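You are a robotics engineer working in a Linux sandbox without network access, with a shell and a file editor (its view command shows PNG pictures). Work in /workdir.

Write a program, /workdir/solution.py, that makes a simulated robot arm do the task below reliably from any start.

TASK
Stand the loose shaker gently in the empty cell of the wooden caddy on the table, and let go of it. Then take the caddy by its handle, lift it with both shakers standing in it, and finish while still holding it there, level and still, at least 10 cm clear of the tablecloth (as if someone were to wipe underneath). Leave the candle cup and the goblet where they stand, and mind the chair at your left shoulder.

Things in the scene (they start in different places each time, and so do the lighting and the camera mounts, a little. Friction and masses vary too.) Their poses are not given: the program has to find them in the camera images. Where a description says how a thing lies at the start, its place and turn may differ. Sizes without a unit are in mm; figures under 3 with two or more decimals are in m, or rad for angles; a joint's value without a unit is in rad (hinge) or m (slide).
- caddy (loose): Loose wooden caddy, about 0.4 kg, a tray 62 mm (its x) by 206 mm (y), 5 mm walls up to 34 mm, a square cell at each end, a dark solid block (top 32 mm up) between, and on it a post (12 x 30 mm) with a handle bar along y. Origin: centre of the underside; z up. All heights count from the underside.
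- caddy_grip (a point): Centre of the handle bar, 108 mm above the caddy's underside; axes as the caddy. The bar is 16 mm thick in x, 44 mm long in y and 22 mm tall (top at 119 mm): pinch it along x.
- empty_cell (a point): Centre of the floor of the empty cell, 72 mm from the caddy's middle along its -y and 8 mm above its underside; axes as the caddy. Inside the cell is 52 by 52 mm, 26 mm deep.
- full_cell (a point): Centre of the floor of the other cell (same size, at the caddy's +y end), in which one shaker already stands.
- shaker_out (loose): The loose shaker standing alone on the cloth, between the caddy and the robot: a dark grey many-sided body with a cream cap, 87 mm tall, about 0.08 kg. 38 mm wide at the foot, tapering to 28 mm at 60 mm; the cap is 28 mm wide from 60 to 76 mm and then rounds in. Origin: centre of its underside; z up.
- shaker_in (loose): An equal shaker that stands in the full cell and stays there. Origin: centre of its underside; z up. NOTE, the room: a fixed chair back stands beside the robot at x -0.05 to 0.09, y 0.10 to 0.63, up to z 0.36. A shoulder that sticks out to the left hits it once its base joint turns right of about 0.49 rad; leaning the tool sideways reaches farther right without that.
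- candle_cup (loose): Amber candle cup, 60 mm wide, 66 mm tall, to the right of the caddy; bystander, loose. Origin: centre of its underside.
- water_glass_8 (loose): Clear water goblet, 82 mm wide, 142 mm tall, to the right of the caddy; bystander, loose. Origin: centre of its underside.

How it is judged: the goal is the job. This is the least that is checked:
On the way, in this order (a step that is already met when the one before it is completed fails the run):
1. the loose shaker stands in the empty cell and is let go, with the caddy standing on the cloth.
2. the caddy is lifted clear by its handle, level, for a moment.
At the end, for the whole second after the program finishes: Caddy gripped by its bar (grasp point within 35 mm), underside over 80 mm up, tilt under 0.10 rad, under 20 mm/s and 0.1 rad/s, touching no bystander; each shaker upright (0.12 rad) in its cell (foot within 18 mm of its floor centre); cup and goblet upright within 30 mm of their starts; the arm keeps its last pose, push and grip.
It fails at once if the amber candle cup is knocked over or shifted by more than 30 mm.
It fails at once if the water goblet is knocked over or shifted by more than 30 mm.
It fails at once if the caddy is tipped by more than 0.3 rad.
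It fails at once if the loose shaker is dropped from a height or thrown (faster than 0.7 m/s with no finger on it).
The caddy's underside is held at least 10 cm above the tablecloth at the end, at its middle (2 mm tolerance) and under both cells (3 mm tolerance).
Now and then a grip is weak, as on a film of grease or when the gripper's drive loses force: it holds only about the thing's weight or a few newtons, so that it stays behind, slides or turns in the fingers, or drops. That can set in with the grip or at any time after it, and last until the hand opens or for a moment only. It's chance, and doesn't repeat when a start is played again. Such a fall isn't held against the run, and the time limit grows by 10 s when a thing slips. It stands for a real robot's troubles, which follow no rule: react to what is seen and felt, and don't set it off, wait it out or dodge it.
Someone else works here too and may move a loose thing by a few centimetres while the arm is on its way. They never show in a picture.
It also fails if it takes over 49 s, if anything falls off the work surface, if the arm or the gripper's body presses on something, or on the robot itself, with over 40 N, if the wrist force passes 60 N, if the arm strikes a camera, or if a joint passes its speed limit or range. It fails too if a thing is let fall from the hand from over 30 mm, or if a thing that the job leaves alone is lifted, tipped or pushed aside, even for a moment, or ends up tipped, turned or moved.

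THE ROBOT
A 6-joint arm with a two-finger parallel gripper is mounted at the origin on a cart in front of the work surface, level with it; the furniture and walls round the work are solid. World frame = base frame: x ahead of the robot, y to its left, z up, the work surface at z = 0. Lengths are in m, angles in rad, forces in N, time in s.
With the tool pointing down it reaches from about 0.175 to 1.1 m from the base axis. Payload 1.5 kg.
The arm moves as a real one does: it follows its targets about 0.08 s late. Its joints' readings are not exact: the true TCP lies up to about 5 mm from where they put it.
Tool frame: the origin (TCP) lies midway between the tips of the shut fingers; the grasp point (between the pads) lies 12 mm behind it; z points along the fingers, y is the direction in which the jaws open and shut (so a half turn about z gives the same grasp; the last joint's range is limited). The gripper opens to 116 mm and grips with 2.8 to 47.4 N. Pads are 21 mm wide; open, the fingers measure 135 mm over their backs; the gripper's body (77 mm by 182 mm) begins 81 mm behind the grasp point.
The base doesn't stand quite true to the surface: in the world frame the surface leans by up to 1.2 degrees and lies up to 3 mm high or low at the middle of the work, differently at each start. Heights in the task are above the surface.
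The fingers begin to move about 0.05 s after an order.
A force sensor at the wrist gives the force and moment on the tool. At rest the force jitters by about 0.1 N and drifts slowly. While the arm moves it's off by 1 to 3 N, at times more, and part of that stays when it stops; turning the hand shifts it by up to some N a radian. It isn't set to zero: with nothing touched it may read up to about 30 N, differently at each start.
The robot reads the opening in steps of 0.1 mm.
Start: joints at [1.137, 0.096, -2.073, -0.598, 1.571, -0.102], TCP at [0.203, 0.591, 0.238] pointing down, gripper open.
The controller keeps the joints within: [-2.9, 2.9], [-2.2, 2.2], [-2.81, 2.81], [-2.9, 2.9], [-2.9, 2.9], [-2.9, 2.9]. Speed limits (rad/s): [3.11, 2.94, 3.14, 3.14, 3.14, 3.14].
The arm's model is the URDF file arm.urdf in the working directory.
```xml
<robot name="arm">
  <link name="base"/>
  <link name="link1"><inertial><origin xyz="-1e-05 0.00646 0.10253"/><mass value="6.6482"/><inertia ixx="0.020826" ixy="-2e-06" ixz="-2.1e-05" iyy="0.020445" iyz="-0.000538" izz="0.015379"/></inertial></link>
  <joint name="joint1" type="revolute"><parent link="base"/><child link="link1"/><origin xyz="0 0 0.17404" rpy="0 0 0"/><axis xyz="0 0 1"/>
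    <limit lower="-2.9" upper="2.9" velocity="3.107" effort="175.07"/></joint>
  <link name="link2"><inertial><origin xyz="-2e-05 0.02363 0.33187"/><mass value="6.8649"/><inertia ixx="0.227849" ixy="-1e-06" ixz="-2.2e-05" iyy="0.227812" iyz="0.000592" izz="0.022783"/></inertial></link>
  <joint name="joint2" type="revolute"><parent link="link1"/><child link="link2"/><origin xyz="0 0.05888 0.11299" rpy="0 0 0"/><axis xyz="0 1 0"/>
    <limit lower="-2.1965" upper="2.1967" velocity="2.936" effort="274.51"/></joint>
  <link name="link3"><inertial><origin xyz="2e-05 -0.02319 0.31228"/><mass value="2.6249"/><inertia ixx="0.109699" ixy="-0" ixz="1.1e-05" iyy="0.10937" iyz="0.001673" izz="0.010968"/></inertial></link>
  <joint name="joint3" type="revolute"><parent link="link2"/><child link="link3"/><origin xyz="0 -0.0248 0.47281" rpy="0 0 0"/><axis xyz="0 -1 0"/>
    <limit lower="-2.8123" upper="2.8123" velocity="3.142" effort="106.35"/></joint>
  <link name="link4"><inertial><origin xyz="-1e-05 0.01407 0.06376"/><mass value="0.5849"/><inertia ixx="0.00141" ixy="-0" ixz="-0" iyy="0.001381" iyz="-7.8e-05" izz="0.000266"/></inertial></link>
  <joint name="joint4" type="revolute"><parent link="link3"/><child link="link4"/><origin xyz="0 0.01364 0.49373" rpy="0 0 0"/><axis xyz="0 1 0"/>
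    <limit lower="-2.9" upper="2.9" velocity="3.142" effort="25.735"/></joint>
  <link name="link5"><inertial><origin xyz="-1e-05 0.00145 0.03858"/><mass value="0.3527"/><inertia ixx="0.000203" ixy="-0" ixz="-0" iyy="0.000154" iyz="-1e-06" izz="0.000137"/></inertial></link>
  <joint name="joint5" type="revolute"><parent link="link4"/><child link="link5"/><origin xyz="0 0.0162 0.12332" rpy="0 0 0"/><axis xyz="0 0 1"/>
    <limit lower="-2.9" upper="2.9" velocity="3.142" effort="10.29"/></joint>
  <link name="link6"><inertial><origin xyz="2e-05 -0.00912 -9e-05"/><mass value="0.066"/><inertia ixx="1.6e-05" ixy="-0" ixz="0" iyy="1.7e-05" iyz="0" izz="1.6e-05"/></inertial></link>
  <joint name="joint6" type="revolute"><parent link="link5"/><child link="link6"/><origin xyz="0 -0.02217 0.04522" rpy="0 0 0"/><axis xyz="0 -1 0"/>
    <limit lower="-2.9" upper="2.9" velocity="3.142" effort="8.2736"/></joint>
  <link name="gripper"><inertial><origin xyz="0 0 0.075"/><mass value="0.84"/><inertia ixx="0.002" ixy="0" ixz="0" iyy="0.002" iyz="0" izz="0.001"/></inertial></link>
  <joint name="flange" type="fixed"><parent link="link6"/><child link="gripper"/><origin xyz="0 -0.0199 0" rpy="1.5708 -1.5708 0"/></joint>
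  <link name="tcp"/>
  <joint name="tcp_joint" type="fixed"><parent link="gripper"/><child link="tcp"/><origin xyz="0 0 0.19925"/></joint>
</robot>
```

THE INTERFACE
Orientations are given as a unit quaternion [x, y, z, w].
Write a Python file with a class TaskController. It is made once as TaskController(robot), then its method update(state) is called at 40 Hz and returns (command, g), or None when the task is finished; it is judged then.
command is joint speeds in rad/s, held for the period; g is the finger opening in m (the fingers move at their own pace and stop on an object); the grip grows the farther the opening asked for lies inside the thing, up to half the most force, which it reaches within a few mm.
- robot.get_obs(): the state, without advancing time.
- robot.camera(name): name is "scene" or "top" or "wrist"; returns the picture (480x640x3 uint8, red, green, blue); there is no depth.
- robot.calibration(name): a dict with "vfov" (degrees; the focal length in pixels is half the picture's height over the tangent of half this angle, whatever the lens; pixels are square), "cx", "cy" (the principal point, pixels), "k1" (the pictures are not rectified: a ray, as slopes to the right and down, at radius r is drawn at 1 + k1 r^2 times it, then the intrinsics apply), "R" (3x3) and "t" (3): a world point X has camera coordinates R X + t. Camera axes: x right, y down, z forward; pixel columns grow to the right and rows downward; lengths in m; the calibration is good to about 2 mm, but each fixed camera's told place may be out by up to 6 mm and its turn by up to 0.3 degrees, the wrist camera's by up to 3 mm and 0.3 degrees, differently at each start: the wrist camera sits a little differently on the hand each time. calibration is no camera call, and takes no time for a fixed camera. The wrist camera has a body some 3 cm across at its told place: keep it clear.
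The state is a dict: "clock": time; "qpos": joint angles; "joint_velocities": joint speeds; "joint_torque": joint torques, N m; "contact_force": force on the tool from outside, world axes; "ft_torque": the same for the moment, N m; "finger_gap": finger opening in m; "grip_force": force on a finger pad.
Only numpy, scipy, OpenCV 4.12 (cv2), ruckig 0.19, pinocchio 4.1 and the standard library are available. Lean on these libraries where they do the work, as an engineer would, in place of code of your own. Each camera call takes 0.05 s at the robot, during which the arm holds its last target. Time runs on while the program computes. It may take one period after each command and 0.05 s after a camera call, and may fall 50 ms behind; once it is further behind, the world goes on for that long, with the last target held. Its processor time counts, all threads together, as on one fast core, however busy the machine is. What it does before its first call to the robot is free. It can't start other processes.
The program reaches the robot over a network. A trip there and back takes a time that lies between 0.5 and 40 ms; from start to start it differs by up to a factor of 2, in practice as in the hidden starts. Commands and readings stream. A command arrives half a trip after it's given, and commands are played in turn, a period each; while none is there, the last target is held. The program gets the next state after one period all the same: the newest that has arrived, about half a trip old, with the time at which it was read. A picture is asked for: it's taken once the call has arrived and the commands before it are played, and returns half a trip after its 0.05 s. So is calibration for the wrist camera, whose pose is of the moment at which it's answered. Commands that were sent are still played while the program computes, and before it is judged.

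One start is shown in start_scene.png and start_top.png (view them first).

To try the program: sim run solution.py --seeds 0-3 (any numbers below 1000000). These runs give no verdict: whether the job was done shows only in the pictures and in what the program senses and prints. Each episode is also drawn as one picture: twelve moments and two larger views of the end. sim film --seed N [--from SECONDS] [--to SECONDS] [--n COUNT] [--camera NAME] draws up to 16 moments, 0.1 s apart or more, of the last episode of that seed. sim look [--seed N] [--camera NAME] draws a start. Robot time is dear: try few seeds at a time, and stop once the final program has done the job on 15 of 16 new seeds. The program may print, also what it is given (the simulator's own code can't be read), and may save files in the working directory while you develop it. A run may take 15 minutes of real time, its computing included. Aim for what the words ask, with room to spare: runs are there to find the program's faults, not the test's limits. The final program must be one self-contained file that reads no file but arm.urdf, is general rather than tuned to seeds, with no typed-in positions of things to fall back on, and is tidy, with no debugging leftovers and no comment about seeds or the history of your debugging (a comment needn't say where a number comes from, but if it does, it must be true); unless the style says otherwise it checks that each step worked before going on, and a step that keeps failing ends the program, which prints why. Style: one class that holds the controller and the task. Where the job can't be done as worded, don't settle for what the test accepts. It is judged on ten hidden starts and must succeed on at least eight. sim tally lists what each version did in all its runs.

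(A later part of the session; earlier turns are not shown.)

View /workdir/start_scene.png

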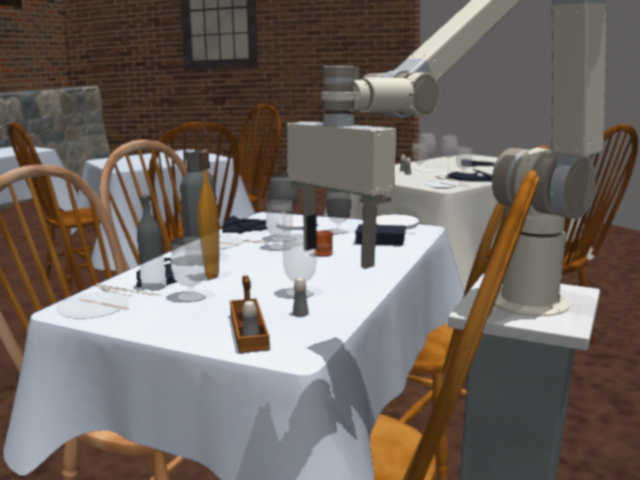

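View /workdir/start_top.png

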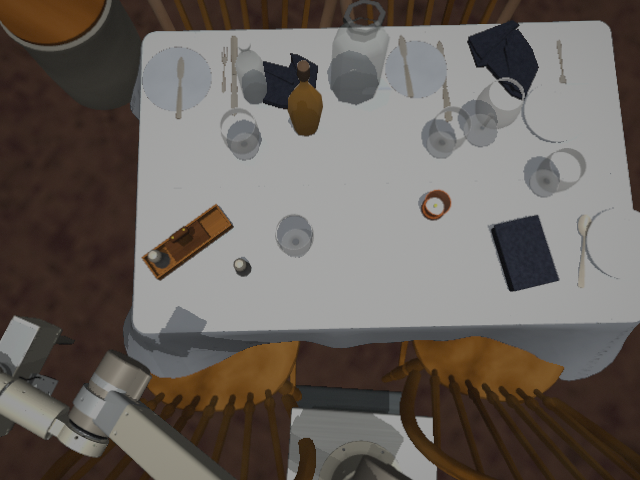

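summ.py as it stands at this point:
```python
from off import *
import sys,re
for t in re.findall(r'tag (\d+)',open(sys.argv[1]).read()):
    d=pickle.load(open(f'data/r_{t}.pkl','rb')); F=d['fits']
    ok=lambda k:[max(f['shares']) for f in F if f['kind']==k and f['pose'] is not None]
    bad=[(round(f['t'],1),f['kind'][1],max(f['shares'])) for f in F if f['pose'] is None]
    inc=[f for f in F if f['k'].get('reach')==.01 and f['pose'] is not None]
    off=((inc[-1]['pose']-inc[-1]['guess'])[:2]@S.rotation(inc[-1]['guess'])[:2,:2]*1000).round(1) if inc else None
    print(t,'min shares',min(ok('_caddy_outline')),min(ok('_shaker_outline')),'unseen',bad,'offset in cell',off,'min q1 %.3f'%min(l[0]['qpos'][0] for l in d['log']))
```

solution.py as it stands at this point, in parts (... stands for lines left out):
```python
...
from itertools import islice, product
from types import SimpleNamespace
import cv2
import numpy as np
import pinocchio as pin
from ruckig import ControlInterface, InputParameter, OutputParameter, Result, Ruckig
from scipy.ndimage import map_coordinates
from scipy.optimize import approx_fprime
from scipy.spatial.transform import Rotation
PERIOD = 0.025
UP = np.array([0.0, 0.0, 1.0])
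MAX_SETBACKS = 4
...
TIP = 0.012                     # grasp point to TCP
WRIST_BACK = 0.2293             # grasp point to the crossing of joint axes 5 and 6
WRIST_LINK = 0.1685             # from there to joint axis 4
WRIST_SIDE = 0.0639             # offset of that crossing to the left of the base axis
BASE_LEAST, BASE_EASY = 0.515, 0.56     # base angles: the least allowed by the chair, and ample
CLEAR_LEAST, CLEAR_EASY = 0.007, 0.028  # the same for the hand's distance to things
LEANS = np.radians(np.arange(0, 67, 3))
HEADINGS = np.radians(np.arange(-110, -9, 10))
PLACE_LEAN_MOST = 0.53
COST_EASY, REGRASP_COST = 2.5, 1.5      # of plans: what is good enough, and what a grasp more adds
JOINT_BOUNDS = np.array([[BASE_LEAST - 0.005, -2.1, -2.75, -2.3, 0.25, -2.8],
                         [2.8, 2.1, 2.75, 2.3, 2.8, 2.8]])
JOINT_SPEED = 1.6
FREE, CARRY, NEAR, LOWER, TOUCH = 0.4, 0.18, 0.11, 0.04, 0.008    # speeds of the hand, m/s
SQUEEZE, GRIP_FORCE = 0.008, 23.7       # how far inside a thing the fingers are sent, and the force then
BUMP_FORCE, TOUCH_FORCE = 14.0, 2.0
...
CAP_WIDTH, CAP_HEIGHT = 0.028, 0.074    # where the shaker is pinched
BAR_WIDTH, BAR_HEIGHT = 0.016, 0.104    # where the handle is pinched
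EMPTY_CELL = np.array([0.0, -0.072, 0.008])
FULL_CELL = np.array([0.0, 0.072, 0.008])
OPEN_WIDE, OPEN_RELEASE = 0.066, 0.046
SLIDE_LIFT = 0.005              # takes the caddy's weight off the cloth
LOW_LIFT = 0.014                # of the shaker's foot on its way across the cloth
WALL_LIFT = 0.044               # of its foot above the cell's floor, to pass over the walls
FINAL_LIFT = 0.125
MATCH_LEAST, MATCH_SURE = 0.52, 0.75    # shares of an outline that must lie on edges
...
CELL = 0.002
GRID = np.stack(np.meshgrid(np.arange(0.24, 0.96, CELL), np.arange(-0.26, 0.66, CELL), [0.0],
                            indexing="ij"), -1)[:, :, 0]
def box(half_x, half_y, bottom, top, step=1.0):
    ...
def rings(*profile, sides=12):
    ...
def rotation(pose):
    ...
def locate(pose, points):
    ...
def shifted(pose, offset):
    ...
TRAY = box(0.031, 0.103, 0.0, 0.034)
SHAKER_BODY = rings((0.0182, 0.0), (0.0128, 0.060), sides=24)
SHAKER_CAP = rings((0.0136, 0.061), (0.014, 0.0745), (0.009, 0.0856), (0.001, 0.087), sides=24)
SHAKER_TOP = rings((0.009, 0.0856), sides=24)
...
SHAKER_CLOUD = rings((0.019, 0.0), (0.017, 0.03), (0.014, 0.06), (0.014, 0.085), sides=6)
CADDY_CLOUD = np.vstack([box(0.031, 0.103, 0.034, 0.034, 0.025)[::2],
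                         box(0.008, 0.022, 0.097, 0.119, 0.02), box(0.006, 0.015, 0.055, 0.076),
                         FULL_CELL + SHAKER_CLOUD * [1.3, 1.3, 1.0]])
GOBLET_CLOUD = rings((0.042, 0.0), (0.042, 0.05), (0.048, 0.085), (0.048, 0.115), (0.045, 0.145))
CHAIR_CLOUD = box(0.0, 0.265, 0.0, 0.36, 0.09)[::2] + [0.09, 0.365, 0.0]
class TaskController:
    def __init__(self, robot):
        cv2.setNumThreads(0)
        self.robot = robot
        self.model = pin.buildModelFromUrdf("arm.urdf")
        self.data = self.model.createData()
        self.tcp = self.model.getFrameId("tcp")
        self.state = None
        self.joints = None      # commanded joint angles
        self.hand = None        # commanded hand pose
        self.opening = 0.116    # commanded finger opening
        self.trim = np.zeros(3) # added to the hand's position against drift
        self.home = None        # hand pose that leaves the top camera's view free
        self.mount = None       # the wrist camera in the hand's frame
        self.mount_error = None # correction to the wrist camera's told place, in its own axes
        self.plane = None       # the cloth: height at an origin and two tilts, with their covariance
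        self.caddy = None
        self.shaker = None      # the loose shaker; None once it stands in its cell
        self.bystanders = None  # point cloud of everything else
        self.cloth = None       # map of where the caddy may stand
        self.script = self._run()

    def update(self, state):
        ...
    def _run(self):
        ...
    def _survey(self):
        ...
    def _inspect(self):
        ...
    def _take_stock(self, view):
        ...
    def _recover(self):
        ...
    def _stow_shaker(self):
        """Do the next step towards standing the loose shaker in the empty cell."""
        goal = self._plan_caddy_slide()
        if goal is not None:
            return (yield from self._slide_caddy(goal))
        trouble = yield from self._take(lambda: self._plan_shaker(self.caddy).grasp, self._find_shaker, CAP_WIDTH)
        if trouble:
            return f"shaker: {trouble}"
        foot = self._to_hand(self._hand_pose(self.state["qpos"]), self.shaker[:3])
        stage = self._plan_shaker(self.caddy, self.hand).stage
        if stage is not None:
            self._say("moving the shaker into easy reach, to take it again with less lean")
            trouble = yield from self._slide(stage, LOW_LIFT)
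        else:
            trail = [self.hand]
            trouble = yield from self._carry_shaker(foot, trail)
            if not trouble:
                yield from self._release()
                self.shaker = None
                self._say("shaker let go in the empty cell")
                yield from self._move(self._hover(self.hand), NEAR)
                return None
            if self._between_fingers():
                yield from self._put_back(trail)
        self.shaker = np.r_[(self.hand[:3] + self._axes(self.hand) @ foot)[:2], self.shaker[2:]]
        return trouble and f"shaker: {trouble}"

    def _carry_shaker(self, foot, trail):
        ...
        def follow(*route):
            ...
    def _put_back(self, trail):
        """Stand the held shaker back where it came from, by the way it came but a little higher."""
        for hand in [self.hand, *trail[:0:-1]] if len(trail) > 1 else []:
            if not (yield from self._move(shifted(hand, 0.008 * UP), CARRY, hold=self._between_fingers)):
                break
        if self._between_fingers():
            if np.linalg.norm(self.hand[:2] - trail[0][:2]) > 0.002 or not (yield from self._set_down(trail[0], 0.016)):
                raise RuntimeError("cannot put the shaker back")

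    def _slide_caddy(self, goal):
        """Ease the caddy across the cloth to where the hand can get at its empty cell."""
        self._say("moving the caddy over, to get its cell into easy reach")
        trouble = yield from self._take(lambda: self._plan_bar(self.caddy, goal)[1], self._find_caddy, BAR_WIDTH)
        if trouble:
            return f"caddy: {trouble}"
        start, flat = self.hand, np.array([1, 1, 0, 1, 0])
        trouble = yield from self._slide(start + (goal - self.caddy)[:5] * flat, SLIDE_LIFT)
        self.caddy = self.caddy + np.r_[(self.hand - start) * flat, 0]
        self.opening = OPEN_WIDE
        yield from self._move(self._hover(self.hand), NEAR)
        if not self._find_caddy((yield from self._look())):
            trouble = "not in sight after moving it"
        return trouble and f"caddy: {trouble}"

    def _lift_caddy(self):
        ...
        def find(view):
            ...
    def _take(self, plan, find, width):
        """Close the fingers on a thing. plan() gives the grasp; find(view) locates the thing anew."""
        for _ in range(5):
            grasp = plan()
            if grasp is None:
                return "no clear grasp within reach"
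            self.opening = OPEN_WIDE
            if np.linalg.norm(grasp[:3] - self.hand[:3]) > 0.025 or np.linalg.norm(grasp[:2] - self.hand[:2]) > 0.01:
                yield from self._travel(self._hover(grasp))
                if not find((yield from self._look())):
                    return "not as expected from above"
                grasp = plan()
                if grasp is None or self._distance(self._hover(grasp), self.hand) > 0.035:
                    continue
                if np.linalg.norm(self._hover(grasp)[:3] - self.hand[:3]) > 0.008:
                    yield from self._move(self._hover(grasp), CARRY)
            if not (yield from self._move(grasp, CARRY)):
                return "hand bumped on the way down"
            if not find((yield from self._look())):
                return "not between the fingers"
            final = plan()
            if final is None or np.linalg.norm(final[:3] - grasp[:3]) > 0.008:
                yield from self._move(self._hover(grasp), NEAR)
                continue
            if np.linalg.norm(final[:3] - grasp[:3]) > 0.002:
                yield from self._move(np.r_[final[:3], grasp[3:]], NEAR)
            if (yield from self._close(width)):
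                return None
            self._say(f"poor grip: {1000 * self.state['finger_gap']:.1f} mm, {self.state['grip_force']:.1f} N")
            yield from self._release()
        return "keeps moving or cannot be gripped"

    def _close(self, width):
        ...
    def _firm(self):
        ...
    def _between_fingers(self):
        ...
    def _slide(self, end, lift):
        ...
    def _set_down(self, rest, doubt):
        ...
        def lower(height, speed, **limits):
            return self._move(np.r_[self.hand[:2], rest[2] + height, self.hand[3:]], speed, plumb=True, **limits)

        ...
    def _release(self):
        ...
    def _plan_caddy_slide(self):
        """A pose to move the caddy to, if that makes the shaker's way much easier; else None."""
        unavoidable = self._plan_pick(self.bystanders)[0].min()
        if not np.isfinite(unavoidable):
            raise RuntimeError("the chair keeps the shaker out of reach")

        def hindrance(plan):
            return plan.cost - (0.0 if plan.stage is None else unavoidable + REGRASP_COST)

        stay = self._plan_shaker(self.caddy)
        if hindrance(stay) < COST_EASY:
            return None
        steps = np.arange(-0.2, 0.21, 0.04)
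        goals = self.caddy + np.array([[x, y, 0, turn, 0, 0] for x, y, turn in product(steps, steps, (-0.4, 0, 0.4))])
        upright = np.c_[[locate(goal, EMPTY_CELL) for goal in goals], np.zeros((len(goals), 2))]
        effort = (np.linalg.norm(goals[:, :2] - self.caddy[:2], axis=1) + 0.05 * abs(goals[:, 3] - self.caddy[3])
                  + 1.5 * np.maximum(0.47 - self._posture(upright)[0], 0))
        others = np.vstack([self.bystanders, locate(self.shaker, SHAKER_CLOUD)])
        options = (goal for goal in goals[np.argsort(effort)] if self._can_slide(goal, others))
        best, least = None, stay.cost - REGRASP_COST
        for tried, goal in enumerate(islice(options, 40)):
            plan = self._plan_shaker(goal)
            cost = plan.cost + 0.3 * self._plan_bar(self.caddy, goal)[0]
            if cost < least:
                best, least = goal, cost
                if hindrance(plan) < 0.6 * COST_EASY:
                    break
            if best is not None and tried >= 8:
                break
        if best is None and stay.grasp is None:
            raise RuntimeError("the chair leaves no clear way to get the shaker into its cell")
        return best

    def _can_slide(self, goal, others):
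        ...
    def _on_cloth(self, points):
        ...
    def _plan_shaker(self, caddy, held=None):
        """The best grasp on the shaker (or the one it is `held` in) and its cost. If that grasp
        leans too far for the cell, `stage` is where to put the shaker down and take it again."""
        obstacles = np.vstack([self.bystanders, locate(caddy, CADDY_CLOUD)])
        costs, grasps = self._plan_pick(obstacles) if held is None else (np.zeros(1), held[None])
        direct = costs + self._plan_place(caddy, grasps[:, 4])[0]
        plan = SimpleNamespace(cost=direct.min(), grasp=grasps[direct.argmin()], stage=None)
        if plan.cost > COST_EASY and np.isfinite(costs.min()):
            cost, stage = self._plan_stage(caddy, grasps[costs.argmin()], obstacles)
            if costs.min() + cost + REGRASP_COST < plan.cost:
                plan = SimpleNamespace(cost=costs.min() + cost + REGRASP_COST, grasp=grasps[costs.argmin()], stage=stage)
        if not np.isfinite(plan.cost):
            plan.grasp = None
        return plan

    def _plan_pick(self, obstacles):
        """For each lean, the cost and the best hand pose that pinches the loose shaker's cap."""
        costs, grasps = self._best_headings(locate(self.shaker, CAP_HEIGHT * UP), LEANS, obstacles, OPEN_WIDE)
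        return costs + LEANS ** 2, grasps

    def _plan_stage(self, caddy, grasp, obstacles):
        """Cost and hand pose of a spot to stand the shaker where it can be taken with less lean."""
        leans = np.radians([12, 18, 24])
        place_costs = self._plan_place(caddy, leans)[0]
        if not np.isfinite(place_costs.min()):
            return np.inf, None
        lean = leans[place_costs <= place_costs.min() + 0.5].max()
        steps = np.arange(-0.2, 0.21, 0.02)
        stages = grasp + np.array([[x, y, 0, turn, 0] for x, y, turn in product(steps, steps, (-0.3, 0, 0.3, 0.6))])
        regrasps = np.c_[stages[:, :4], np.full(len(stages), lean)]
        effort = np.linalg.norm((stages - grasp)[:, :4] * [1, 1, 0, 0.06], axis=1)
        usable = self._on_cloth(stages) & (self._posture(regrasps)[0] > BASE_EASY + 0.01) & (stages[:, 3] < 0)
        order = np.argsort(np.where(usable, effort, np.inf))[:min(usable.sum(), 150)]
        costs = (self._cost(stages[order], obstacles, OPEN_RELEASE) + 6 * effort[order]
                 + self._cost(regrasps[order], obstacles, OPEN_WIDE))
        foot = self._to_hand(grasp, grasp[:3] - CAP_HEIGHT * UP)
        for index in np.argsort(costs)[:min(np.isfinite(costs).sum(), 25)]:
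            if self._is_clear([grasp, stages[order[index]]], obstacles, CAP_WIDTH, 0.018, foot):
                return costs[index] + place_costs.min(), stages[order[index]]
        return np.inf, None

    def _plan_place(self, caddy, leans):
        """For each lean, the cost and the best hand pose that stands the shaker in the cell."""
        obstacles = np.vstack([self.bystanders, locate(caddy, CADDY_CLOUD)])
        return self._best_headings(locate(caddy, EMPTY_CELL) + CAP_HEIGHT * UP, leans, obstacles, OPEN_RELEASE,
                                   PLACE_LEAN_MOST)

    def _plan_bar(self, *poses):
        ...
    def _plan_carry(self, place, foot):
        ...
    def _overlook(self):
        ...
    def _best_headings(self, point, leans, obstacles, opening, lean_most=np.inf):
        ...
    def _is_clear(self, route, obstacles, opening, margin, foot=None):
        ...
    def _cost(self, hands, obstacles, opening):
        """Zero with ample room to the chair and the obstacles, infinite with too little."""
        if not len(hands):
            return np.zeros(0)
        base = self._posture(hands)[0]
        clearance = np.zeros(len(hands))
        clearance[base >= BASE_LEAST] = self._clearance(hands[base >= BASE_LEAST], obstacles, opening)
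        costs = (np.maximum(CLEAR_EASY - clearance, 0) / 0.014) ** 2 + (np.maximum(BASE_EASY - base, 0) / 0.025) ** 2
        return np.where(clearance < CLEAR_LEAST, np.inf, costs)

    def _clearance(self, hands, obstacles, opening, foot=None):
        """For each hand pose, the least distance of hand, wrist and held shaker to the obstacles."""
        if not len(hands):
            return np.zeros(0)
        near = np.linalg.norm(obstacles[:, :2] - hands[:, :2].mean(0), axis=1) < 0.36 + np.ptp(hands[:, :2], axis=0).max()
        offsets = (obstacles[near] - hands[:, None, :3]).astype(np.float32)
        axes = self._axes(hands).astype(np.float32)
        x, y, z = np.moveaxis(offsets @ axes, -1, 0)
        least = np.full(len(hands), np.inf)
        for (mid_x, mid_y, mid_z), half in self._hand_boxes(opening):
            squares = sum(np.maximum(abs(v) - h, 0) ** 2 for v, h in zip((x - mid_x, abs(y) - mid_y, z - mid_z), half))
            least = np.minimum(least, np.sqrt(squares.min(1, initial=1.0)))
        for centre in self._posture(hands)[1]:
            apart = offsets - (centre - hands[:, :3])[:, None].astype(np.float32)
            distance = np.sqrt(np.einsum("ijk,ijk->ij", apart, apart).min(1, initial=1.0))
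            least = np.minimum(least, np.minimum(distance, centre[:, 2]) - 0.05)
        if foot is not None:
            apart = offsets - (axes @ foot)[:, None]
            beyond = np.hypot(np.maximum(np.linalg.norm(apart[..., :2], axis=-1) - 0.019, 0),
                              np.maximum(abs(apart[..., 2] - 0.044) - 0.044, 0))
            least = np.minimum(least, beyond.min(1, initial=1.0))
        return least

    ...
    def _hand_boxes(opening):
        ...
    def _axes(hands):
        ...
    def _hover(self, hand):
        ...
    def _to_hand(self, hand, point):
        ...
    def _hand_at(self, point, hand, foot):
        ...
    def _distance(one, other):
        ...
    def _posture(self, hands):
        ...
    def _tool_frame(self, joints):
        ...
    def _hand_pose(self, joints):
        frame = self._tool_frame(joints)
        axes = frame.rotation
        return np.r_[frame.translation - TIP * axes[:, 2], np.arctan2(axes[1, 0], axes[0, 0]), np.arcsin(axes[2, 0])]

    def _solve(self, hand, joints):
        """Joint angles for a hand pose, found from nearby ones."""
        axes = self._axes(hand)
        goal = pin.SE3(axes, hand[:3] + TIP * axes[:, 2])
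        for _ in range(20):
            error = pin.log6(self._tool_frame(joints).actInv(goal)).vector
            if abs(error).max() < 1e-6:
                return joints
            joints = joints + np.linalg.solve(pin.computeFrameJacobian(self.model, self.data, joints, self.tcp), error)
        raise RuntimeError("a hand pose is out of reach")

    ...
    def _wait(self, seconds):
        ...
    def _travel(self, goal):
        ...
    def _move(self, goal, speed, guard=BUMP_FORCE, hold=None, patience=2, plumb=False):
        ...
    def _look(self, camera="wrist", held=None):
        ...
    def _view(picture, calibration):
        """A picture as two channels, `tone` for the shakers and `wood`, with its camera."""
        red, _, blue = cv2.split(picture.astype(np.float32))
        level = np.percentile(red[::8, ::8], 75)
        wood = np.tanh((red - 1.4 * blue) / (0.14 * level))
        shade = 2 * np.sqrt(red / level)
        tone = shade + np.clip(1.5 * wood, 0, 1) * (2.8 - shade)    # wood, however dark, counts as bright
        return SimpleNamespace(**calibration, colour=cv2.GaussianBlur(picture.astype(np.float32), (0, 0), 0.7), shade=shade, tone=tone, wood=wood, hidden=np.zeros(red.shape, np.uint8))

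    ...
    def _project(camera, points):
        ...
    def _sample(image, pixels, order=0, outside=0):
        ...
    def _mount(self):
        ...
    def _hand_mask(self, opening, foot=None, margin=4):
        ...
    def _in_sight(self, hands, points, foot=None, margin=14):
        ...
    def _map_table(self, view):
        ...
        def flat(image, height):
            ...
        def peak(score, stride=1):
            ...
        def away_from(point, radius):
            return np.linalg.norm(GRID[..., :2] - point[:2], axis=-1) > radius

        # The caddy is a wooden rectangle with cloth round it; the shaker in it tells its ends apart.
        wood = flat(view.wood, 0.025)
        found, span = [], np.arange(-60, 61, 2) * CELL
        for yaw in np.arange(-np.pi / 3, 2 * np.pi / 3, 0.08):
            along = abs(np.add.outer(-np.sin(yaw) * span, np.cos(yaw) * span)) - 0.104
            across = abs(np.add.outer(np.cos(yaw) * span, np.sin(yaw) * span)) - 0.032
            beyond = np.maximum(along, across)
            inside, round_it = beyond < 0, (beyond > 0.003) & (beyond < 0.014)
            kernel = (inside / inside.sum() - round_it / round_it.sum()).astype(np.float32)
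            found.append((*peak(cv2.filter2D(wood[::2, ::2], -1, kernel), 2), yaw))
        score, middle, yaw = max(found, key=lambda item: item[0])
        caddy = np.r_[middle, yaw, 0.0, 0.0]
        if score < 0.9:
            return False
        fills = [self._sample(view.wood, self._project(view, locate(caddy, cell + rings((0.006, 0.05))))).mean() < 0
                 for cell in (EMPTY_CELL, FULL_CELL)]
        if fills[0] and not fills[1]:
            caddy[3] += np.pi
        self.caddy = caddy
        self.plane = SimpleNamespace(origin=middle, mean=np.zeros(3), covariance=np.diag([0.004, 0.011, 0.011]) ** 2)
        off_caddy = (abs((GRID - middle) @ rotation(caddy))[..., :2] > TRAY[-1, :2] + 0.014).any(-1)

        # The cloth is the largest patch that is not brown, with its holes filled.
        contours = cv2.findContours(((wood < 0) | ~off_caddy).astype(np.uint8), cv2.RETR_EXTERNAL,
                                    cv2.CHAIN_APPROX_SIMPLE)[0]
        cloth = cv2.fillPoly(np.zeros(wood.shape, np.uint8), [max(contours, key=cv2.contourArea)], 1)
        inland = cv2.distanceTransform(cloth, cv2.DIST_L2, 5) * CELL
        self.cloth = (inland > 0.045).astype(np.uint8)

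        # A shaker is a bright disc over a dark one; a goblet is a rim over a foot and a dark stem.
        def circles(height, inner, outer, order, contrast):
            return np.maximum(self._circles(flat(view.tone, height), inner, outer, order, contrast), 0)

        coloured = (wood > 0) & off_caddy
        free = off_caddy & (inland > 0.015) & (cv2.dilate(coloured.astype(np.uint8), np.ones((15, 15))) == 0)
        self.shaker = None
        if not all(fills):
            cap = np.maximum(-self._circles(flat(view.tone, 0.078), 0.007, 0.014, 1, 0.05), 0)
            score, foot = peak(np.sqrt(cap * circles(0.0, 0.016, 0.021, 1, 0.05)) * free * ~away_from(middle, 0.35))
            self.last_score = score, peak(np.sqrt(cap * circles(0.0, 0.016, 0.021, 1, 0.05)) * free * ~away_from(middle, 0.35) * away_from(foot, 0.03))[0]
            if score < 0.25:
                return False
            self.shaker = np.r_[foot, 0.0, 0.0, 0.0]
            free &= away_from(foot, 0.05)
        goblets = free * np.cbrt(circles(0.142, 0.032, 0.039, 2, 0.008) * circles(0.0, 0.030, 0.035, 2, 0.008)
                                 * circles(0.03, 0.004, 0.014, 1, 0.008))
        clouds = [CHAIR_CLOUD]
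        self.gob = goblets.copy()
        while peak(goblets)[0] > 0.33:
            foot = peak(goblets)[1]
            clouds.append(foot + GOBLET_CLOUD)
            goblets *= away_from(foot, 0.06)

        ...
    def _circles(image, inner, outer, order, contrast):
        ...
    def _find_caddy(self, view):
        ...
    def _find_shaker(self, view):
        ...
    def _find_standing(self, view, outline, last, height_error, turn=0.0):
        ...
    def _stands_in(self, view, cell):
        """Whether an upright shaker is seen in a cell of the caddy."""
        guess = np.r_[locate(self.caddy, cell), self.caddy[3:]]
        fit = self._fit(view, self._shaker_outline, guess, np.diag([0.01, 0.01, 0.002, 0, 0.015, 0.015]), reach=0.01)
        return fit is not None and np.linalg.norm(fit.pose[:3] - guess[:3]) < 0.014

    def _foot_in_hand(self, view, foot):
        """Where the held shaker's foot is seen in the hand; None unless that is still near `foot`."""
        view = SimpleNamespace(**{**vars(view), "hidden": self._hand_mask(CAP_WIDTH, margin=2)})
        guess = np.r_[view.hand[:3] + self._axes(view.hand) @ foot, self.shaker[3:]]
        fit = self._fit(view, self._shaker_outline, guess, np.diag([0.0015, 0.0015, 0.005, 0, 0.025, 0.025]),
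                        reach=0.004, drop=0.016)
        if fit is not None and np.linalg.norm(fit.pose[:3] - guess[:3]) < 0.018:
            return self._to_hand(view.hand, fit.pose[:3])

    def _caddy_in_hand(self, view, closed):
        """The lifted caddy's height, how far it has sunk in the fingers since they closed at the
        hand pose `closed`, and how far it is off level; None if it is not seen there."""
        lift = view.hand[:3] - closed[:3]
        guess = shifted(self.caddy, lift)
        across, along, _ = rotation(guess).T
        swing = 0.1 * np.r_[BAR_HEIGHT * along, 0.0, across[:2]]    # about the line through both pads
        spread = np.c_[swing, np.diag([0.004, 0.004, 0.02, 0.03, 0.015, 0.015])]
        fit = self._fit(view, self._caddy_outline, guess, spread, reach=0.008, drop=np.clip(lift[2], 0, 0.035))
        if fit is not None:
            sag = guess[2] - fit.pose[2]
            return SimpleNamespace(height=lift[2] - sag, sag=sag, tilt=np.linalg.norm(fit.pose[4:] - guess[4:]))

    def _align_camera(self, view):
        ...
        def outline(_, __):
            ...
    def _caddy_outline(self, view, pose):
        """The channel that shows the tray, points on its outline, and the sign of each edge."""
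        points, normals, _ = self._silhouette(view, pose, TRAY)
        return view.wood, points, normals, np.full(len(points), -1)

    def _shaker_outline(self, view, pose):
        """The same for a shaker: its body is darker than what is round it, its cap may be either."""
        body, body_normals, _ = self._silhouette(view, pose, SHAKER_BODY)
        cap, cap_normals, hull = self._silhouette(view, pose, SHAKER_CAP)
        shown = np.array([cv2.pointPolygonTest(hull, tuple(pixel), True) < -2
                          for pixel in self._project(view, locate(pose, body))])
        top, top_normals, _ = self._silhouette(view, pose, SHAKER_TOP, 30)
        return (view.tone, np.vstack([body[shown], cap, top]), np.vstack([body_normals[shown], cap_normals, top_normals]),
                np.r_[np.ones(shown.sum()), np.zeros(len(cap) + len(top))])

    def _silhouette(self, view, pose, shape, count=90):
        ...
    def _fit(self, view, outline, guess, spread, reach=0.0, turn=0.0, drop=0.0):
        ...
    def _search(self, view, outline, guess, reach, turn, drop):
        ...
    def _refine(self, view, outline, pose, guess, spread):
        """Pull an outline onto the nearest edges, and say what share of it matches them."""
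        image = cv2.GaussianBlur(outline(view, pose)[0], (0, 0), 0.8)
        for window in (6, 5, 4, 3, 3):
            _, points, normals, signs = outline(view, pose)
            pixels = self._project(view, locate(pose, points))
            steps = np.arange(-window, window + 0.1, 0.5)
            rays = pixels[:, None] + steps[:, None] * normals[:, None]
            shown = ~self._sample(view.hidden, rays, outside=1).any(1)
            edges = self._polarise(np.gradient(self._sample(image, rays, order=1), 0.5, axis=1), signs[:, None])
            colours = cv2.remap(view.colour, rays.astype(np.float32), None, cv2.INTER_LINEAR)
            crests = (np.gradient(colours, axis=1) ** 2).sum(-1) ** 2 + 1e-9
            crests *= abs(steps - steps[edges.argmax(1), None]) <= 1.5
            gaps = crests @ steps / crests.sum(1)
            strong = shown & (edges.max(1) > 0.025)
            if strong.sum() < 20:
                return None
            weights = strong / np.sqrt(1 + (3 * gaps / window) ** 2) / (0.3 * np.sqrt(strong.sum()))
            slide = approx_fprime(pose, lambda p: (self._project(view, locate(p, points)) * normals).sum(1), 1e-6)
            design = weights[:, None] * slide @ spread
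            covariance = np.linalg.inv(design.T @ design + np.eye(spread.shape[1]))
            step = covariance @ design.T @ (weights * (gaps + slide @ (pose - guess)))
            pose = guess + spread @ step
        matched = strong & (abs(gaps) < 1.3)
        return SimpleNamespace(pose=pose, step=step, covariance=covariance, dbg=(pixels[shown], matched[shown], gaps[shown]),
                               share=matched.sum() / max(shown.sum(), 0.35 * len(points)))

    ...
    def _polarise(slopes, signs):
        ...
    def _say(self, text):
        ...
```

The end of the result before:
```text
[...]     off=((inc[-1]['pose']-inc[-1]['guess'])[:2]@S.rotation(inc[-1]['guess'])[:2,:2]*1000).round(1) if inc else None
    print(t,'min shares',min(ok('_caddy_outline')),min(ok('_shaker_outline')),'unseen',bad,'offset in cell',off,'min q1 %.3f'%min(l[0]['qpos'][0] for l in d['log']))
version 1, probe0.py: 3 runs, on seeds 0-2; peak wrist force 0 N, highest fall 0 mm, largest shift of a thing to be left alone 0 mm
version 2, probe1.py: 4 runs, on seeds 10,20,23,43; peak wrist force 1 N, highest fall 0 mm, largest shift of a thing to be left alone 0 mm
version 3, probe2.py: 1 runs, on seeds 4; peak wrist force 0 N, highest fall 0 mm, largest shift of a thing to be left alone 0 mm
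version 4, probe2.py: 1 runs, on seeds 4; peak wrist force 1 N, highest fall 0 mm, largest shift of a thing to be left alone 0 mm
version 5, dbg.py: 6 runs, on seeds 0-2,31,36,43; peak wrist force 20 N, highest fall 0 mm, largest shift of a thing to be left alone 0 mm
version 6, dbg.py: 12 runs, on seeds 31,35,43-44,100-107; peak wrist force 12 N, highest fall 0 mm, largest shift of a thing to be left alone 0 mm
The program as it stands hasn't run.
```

```bash
cd /workdir && cp solution.py sol_before_tidy.py && python3 - <<'EOF'
import re
s=open('solution.py').read()
def rep(a,b):
    global s
    assert s.count(a)==1,(s.count(a),a)
    s=s.replace(a,b)
s=re.sub(r"\n *self\.last_score = [^\n]*","",s)
s=re.sub(r"\n *self\.gob = [^\n]*","",s)
s=re.sub(r"\n *self\._say\(f\"set down [^\n]*","",s)
rep(" dbg=(pixels[shown], matched[shown], gaps[shown]),","")
rep('''        """A picture as two channels, `tone` for the shakers and `wood`, with its camera."""''',
'''        """A picture with its camera and its channels: `wood` shows the caddy, `tone` the shakers,
        `shade` the finger pads, and `colour` serves to place an edge finely."""''')
rep('''        return SimpleNamespace(**calibration, colour=cv2.GaussianBlur(picture.astype(np.float32), (0, 0), 0.7), shade=shade, tone=tone, wood=wood, hidden=np.zeros(red.shape, np.uint8))''',
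'''        colour = cv2.GaussianBlur(picture.astype(np.float32), (0, 0), 0.7)
        return SimpleNamespace(**calibration, wood=wood, tone=tone, shade=shade, colour=colour,
                               hidden=np.zeros(red.shape, np.uint8))''')
rep('''        self.joints = None      # commanded joint angles
        self.hand = None        # commanded hand pose
        self.opening = 0.116    # commanded finger opening
        self.trim = np.zeros(3) # added to the hand's position against drift
        self.home = None        # hand pose that leaves the top camera's view free
        self.mount = None       # the wrist camera in the hand's frame
        self.mount_error = None # correction to the wrist camera's told place, in its own axes
        self.plane = None       # the cloth: height at an origin and two tilts, with their covariance
        self.caddy = None
        self.shaker = None      # the loose shaker; None once it stands in its cell
        self.bystanders = None  # point cloud of everything else
        self.cloth = None       # map of where the caddy may stand
''','''        self.joints = None          # commanded joint angles
        self.hand = None            # commanded hand pose
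        self.opening = 0.116        # commanded finger opening
        self.trim = np.zeros(3)     # added to the hand's position against drift
        self.home = None            # hand pose that leaves the top camera's view free
        self.mount = None           # the wrist camera in the hand's frame
        self.mount_error = None     # correction to the wrist camera's told place, in its own axes
        self.plane = None           # the cloth: height at an origin and two tilts, with covariance
        self.caddy = None           # the caddy's pose
        self.shaker = None          # the loose shaker's pose; None once it stands in its cell
        self.bystanders = None      # point cloud of everything else
        self.cloth = None           # map of where things may be stood
''')
rep('''        trouble = yield from self._take(lambda: self._plan_shaker(self.caddy).grasp, self._find_shaker, CAP_WIDTH)''',
'''        trouble = yield from self._take(lambda: self._plan_shaker(self.caddy).grasp,
                                        self._find_shaker, CAP_WIDTH)''')
rep('''        trouble = yield from self._take(lambda: self._plan_bar(self.caddy, goal)[1], self._find_caddy, BAR_WIDTH)''',
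'''        trouble = yield from self._take(lambda: self._plan_bar(self.caddy, goal)[1],
                                        self._find_caddy, BAR_WIDTH)''')
rep('''            if np.linalg.norm(self.hand[:2] - trail[0][:2]) > 0.002 or not (yield from self._set_down(trail[0], 0.016)):
                raise''','''            arrived = np.linalg.norm(self.hand[:2] - trail[0][:2]) < 0.002
            if not (arrived and (yield from self._set_down(trail[0], doubt=0.016))):
                raise''')
rep('''            if np.linalg.norm(grasp[:3] - self.hand[:3]) > 0.025 or np.linalg.norm(grasp[:2] - self.hand[:2]) > 0.01:
''','''            way = grasp[:3] - self.hand[:3]
            if np.linalg.norm(way) > 0.025 or np.linalg.norm(way[:2]) > 0.01:
''')
rep('''            return self._move(np.r_[self.hand[:2], rest[2] + height, self.hand[3:]], speed, plumb=True, **limits)''',
'''            goal = np.r_[self.hand[:2], rest[2] + height, self.hand[3:]]
            return self._move(goal, speed, plumb=True, **limits)''')
rep('''        goals = self.caddy + np.array([[x, y, 0, turn, 0, 0] for x, y, turn in product(steps, steps, (-0.4, 0, 0.4))])''',
'''        goals = self.caddy + np.array(list(product(steps, steps, [0], (-0.4, 0, 0.4), [0], [0])))''')
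rep('''        effort = (np.linalg.norm(goals[:, :2] - self.caddy[:2], axis=1) + 0.05 * abs(goals[:, 3] - self.caddy[3])
''','''        effort = (np.linalg.norm(goals[:, :2] - self.caddy[:2], axis=1)
                  + 0.05 * abs(goals[:, 3] - self.caddy[3])
''')
rep('''            if costs.min() + cost + REGRASP_COST < plan.cost:
                plan = SimpleNamespace(cost=costs.min() + cost + REGRASP_COST, grasp=grasps[costs.argmin()], stage=stage)''',
'''            cost += costs.min() + REGRASP_COST
            if cost < plan.cost:
                plan = SimpleNamespace(cost=cost, grasp=grasps[costs.argmin()], stage=stage)''')
rep('''        costs, grasps = self._best_headings(locate(self.shaker, CAP_HEIGHT * UP), LEANS, obstacles, OPEN_WIDE)''',
'''        cap = locate(self.shaker, CAP_HEIGHT * UP)
        costs, grasps = self._best_headings(cap, LEANS, obstacles, OPEN_WIDE)''')
rep('''        stages = grasp + np.array([[x, y, 0, turn, 0] for x, y, turn in product(steps, steps, (-0.3, 0, 0.3, 0.6))])''',
'''        stages = grasp + np.array(list(product(steps, steps, [0], (-0.3, 0, 0.3, 0.6), [0])))''')
rep('''        usable = self._on_cloth(stages) & (self._posture(regrasps)[0] > BASE_EASY + 0.01) & (stages[:, 3] < 0)''',
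'''        usable = (self._on_cloth(stages) & (stages[:, 3] < 0)
                  & (self._posture(regrasps)[0] > BASE_EASY + 0.01))''')
rep('''        return self._best_headings(locate(caddy, EMPTY_CELL) + CAP_HEIGHT * UP, leans, obstacles, OPEN_RELEASE,
                                   PLACE_LEAN_MOST)''','''        cap = locate(caddy, EMPTY_CELL) + CAP_HEIGHT * UP
        return self._best_headings(cap, leans, obstacles, OPEN_RELEASE, PLACE_LEAN_MOST)''')
rep('''        costs = (np.maximum(CLEAR_EASY - clearance, 0) / 0.014) ** 2 + (np.maximum(BASE_EASY - base, 0) / 0.025) ** 2''',
'''        costs = ((np.maximum(CLEAR_EASY - clearance, 0) / 0.014) ** 2
                 + (np.maximum(BASE_EASY - base, 0) / 0.025) ** 2)''')
rep('''        near = np.linalg.norm(obstacles[:, :2] - hands[:, :2].mean(0), axis=1) < 0.36 + np.ptp(hands[:, :2], axis=0).max()''',
'''        reach = 0.36 + np.ptp(hands[:, :2], axis=0).max()
        near = np.linalg.norm(obstacles[:, :2] - hands[:, :2].mean(0), axis=1) < reach''')
rep('''            squares = sum(np.maximum(abs(v) - h, 0) ** 2 for v, h in zip((x - mid_x, abs(y) - mid_y, z - mid_z), half))''',
'''            centred = x - mid_x, abs(y) - mid_y, z - mid_z
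            squares = sum(np.maximum(abs(value) - size, 0) ** 2 for value, size in zip(centred, half))''')
rep('''        return np.r_[frame.translation - TIP * axes[:, 2], np.arctan2(axes[1, 0], axes[0, 0]), np.arcsin(axes[2, 0])]''',
'''        heading, lean = np.arctan2(axes[1, 0], axes[0, 0]), np.arcsin(axes[2, 0])
        return np.r_[frame.translation - TIP * axes[:, 2], heading, lean]''')
rep('''            joints = joints + np.linalg.solve(pin.computeFrameJacobian(self.model, self.data, joints, self.tcp), error)''',
'''            jacobian = pin.computeFrameJacobian(self.model, self.data, joints, self.tcp)
            joints = joints + np.linalg.solve(jacobian, error)''')
rep('''        fills = [self._sample(view.wood, self._project(view, locate(caddy, cell + rings((0.006, 0.05))))).mean() < 0
                 for cell in (EMPTY_CELL, FULL_CELL)]''','''        probes = [locate(caddy, cell + rings((0.006, 0.05))) for cell in (EMPTY_CELL, FULL_CELL)]
        fills = [self._sample(view.wood, self._project(view, probe)).mean() < 0 for probe in probes]''')
rep('''        self.plane = SimpleNamespace(origin=middle, mean=np.zeros(3), covariance=np.diag([0.004, 0.011, 0.011]) ** 2)''',
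'''        self.plane = SimpleNamespace(origin=middle, mean=np.zeros(3),
                                     covariance=np.diag([0.004, 0.011, 0.011]) ** 2)''')
rep('''        free = off_caddy & (inland > 0.015) & (cv2.dilate(coloured.astype(np.uint8), np.ones((15, 15))) == 0)''',
'''        near_colour = cv2.dilate(coloured.astype(np.uint8), np.ones((15, 15))) > 0
        free = off_caddy & (inland > 0.015) & ~near_colour''')
rep('''            score, foot = peak(np.sqrt(cap * circles(0.0, 0.016, 0.021, 1, 0.05)) * free * ~away_from(middle, 0.35))''',
'''            body = circles(0.0, 0.016, 0.021, 1, 0.05)
            score, foot = peak(np.sqrt(cap * body) * free * ~away_from(middle, 0.35))''')
rep('''        goblets = free * np.cbrt(circles(0.142, 0.032, 0.039, 2, 0.008) * circles(0.0, 0.030, 0.035, 2, 0.008)
''','''        goblets = free * np.cbrt(circles(0.142, 0.032, 0.039, 2, 0.008)
                                 * circles(0.0, 0.030, 0.035, 2, 0.008)
''')
rep('''        fit = self._fit(view, self._shaker_outline, guess, np.diag([0.01, 0.01, 0.002, 0, 0.015, 0.015]), reach=0.01)''',
'''        spread = np.diag([0.01, 0.01, 0.002, 0, 0.015, 0.015])
        fit = self._fit(view, self._shaker_outline, guess, spread, reach=0.01)''')
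rep('''        fit = self._fit(view, self._shaker_outline, guess, np.diag([0.0015, 0.0015, 0.005, 0, 0.025, 0.025]),
                        reach=0.004, drop=0.016)''','''        spread = np.diag([0.0015, 0.0015, 0.005, 0, 0.025, 0.025])
        fit = self._fit(view, self._shaker_outline, guess, spread, reach=0.004, drop=0.016)''')
rep('''            return self._to_hand(view.hand, fit.pose[:3])
''','''            return self._to_hand(view.hand, fit.pose[:3])
        return None
''')
rep('''        fit = self._fit(view, self._caddy_outline, guess, spread, reach=0.008, drop=np.clip(lift[2], 0, 0.035))
        if fit is not None:
            sag = guess[2] - fit.pose[2]
            return SimpleNamespace(height=lift[2] - sag, sag=sag, tilt=np.linalg.norm(fit.pose[4:] - guess[4:]))''',
'''        drop = np.clip(lift[2], 0, 0.035)
        fit = self._fit(view, self._caddy_outline, guess, spread, reach=0.008, drop=drop)
        if fit is None:
            return None
        sag, tilt = guess[2] - fit.pose[2], np.linalg.norm(fit.pose[4:] - guess[4:])
        return SimpleNamespace(height=lift[2] - sag, sag=sag, tilt=tilt)''')
rep('''        return (view.tone, np.vstack([body[shown], cap, top]), np.vstack([body_normals[shown], cap_normals, top_normals]),
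                np.r_[np.ones(shown.sum()), np.zeros(len(cap) + len(top))])''',
'''        points = np.vstack([body[shown], cap, top])
        normals = np.vstack([body_normals[shown], cap_normals, top_normals])
        return view.tone, points, normals, np.r_[np.ones(shown.sum()), np.zeros(len(cap) + len(top))]''')
rep('''        """The channel that shows the tray, points on its outline, and the sign of each edge."""''',
'''        """The channel that shows the tray, points on its outline, their normals, and the sign of
        the edge at each."""''')
open('solution.py','w').write(s)
EOF
awk 'length>110{print FILENAME": "FNR": "length": "$0}' solution.py; python3 -m pyflakes solution.py 2>&1 | head; python3 - <<'EOF'
import re
s=open('/workdir/solution.py').read()
for n in set(re.findall(r'\b[A-Z][A-Z_]{2,}\b',s))|set(re.findall(r'def (\w+)',s)):
    if len(re.findall(r'\b'+n+r'\b',s))<2: print('once',n)
EOF
```

```text
solution.py: 350: 111:             self._say(f"poor grip: {1000 * self.state['finger_gap']:.1f} mm, {self.state['grip_force']:.1f} N")
solution.py: 537: 111:             if self._is_clear([*route, np.r_[spot[:2], above[2:]], above], obstacles, CAP_WIDTH, margin, foot):
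solution.py: 570: 113:         return clearance.min() > min(margin, clearance[0] - 0.002, clearance[-1] - 0.002) and clearance.min() > 0
solution.py: 693: 113:             route = [start, *[shifted(end, aside + max(height - end[2], 0) * UP) for end in (start, goal)], goal]
solution.py: 969: 112:             return view.shade, points, -normals * np.sign(normals[:, :1] * points[:, 1:2]), np.ones(len(points))
solution.py: 1052: 112:             edges = self._polarise(np.gradient(self._sample(image, rays, order=1), 0.5, axis=1), signs[:, None])
solution.py: 1061: 114:             slide = approx_fprime(pose, lambda p: (self._project(view, locate(p, points)) * normals).sum(1), 1e-6)
once BORDER_REPLICATE
once CHAIN_APPROX_NONE
once TCP
once CHAIN_APPROX_SIMPLE
once BORDER_CONSTANT
once __init__
```

```bash
cd /workdir && python3 - <<'EOF'
s=open('solution.py').read()
def rep(a,b):
    global s
    assert s.count(a)==1,(s.count(a),a)
    s=s.replace(a,b)
rep('''            self._say(f"poor grip: {1000 * self.state['finger_gap']:.1f} mm, {self.state['grip_force']:.1f} N")''',
'''            gap, force = self.state["finger_gap"], self.state["grip_force"]
            self._say(f"poor grip: {1000 * gap:.1f} mm, {force:.1f} N")''')
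rep('''            if self._is_clear([*route, np.r_[spot[:2], above[2:]], above], obstacles, CAP_WIDTH, margin, foot):''',
'''            onward = [np.r_[spot[:2], above[2:]], above]
            if self._is_clear(route + onward, obstacles, CAP_WIDTH, margin, foot):''')
rep('''        return clearance.min() > min(margin, clearance[0] - 0.002, clearance[-1] - 0.002) and clearance.min() > 0''',
'''        return clearance.min() > max(min(margin, clearance[0] - 0.002, clearance[-1] - 0.002), 0)''')
rep('''            route = [start, *[shifted(end, aside + max(height - end[2], 0) * UP) for end in (start, goal)], goal]''',
'''            corners = [shifted(end, aside + max(height - end[2], 0) * UP) for end in (start, goal)]
            route = [start, *corners, goal]''')
rep('''            return view.shade, points, -normals * np.sign(normals[:, :1] * points[:, 1:2]), np.ones(len(points))''',
'''            normals *= -np.sign(normals[:, :1] * points[:, 1:2])
            return view.shade, points, normals, np.ones(len(points))''')
rep('''            edges = self._polarise(np.gradient(self._sample(image, rays, order=1), 0.5, axis=1), signs[:, None])''',
'''            slopes = np.gradient(self._sample(image, rays, order=1), 0.5, axis=1)
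            edges = self._polarise(slopes, signs[:, None])''')
rep('''            slide = approx_fprime(pose, lambda p: (self._project(view, locate(p, points)) * normals).sum(1), 1e-6)''',
'''            slide = approx_fprime(
                pose, lambda trial: (self._project(view, locate(trial, points)) * normals).sum(1), 1e-6)''')
open('solution.py','w').write(s)
EOF
sim run dbg.py --seeds 110-113 > o.txt; grep -v drawn o.txt; python3 summ.py o.txt
```

```text
seed 110: ran (19.76 s, 0.48 s of it while the program computed)
  peaks (forces smoothed over 0.04 s; joint_speed as a share of its limit): {'wrist_N': 8.07, 'joint_speed': 0.42}
  printed:
     11.6 s  shaker let go in the empty cell
     18.5 s  caddy held 129 mm up, tilted by 0.001 rad
     18.5 s  done: holding the caddy with both shakers
    tag 55744
seed 111: ran (35.03 s, 1.17 s of it while the program computed)
  peaks (forces smoothed over 0.04 s; joint_speed as a share of its limit): {'wrist_N': 8.12, 'joint_speed': 0.41}
  printed:
      2.1 s  moving the caddy over, to get its cell into easy reach
     15.1 s  moving the shaker into easy reach, to take it again with less lean
     26.8 s  shaker let go in the empty cell
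     33.7 s  caddy held 127 mm up, tilted by 0.002 rad
     33.7 s  done: holding the caddy with both shakers
    tag 37428
seed 112: ran (27.82 s, 0.87 s of it while the program computed)
  peaks (forces smoothed over 0.04 s; joint_speed as a share of its limit): {'wrist_N': 8.98, 'joint_speed': 0.48}
  printed:
     11.6 s  shaker let go in the empty cell
     21.3 s  caddy: grip failed on lifting
     26.5 s  caddy held 128 mm up, tilted by 0.001 rad
     26.5 s  done: holding the caddy with both shakers
    tag 56995
seed 113: ran (30.91 s, 0.89 s of it while the program computed)
  peaks (forces smoothed over 0.04 s; joint_speed as a share of its limit): {'wrist_N': 9.32, 'joint_speed': 0.51}
  printed:
      2.4 s  moving the caddy over, to get its cell into easy reach
     15.1 s  poor grip: 27.5 mm, 17.0 N
     22.7 s  shaker let go in the empty cell
     29.6 s  caddy held 127 mm up, tilted by 0.002 rad
     29.6 s  done: holding the caddy with both shakers
    tag 31497
4 run
55744 min shares 0.86 0.81 unseen [(2.1, 's', 0.2)] offset in cell [ 2.  -0.4] min q1 0.553
37428 min shares 0.9 0.67 unseen [(2.1, 's', 0.21)] offset in cell [2.6 0.5] min q1 0.551
56995 min shares 0.94 0.79 unseen [(2.0, 's', 0.16)] offset in cell [0.7 1.5] min q1 0.563
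31497 min shares 0.89 0.68 unseen [(2.4, 's', 0.19)] offset in cell [-0.   1.7] min q1 0.559
```

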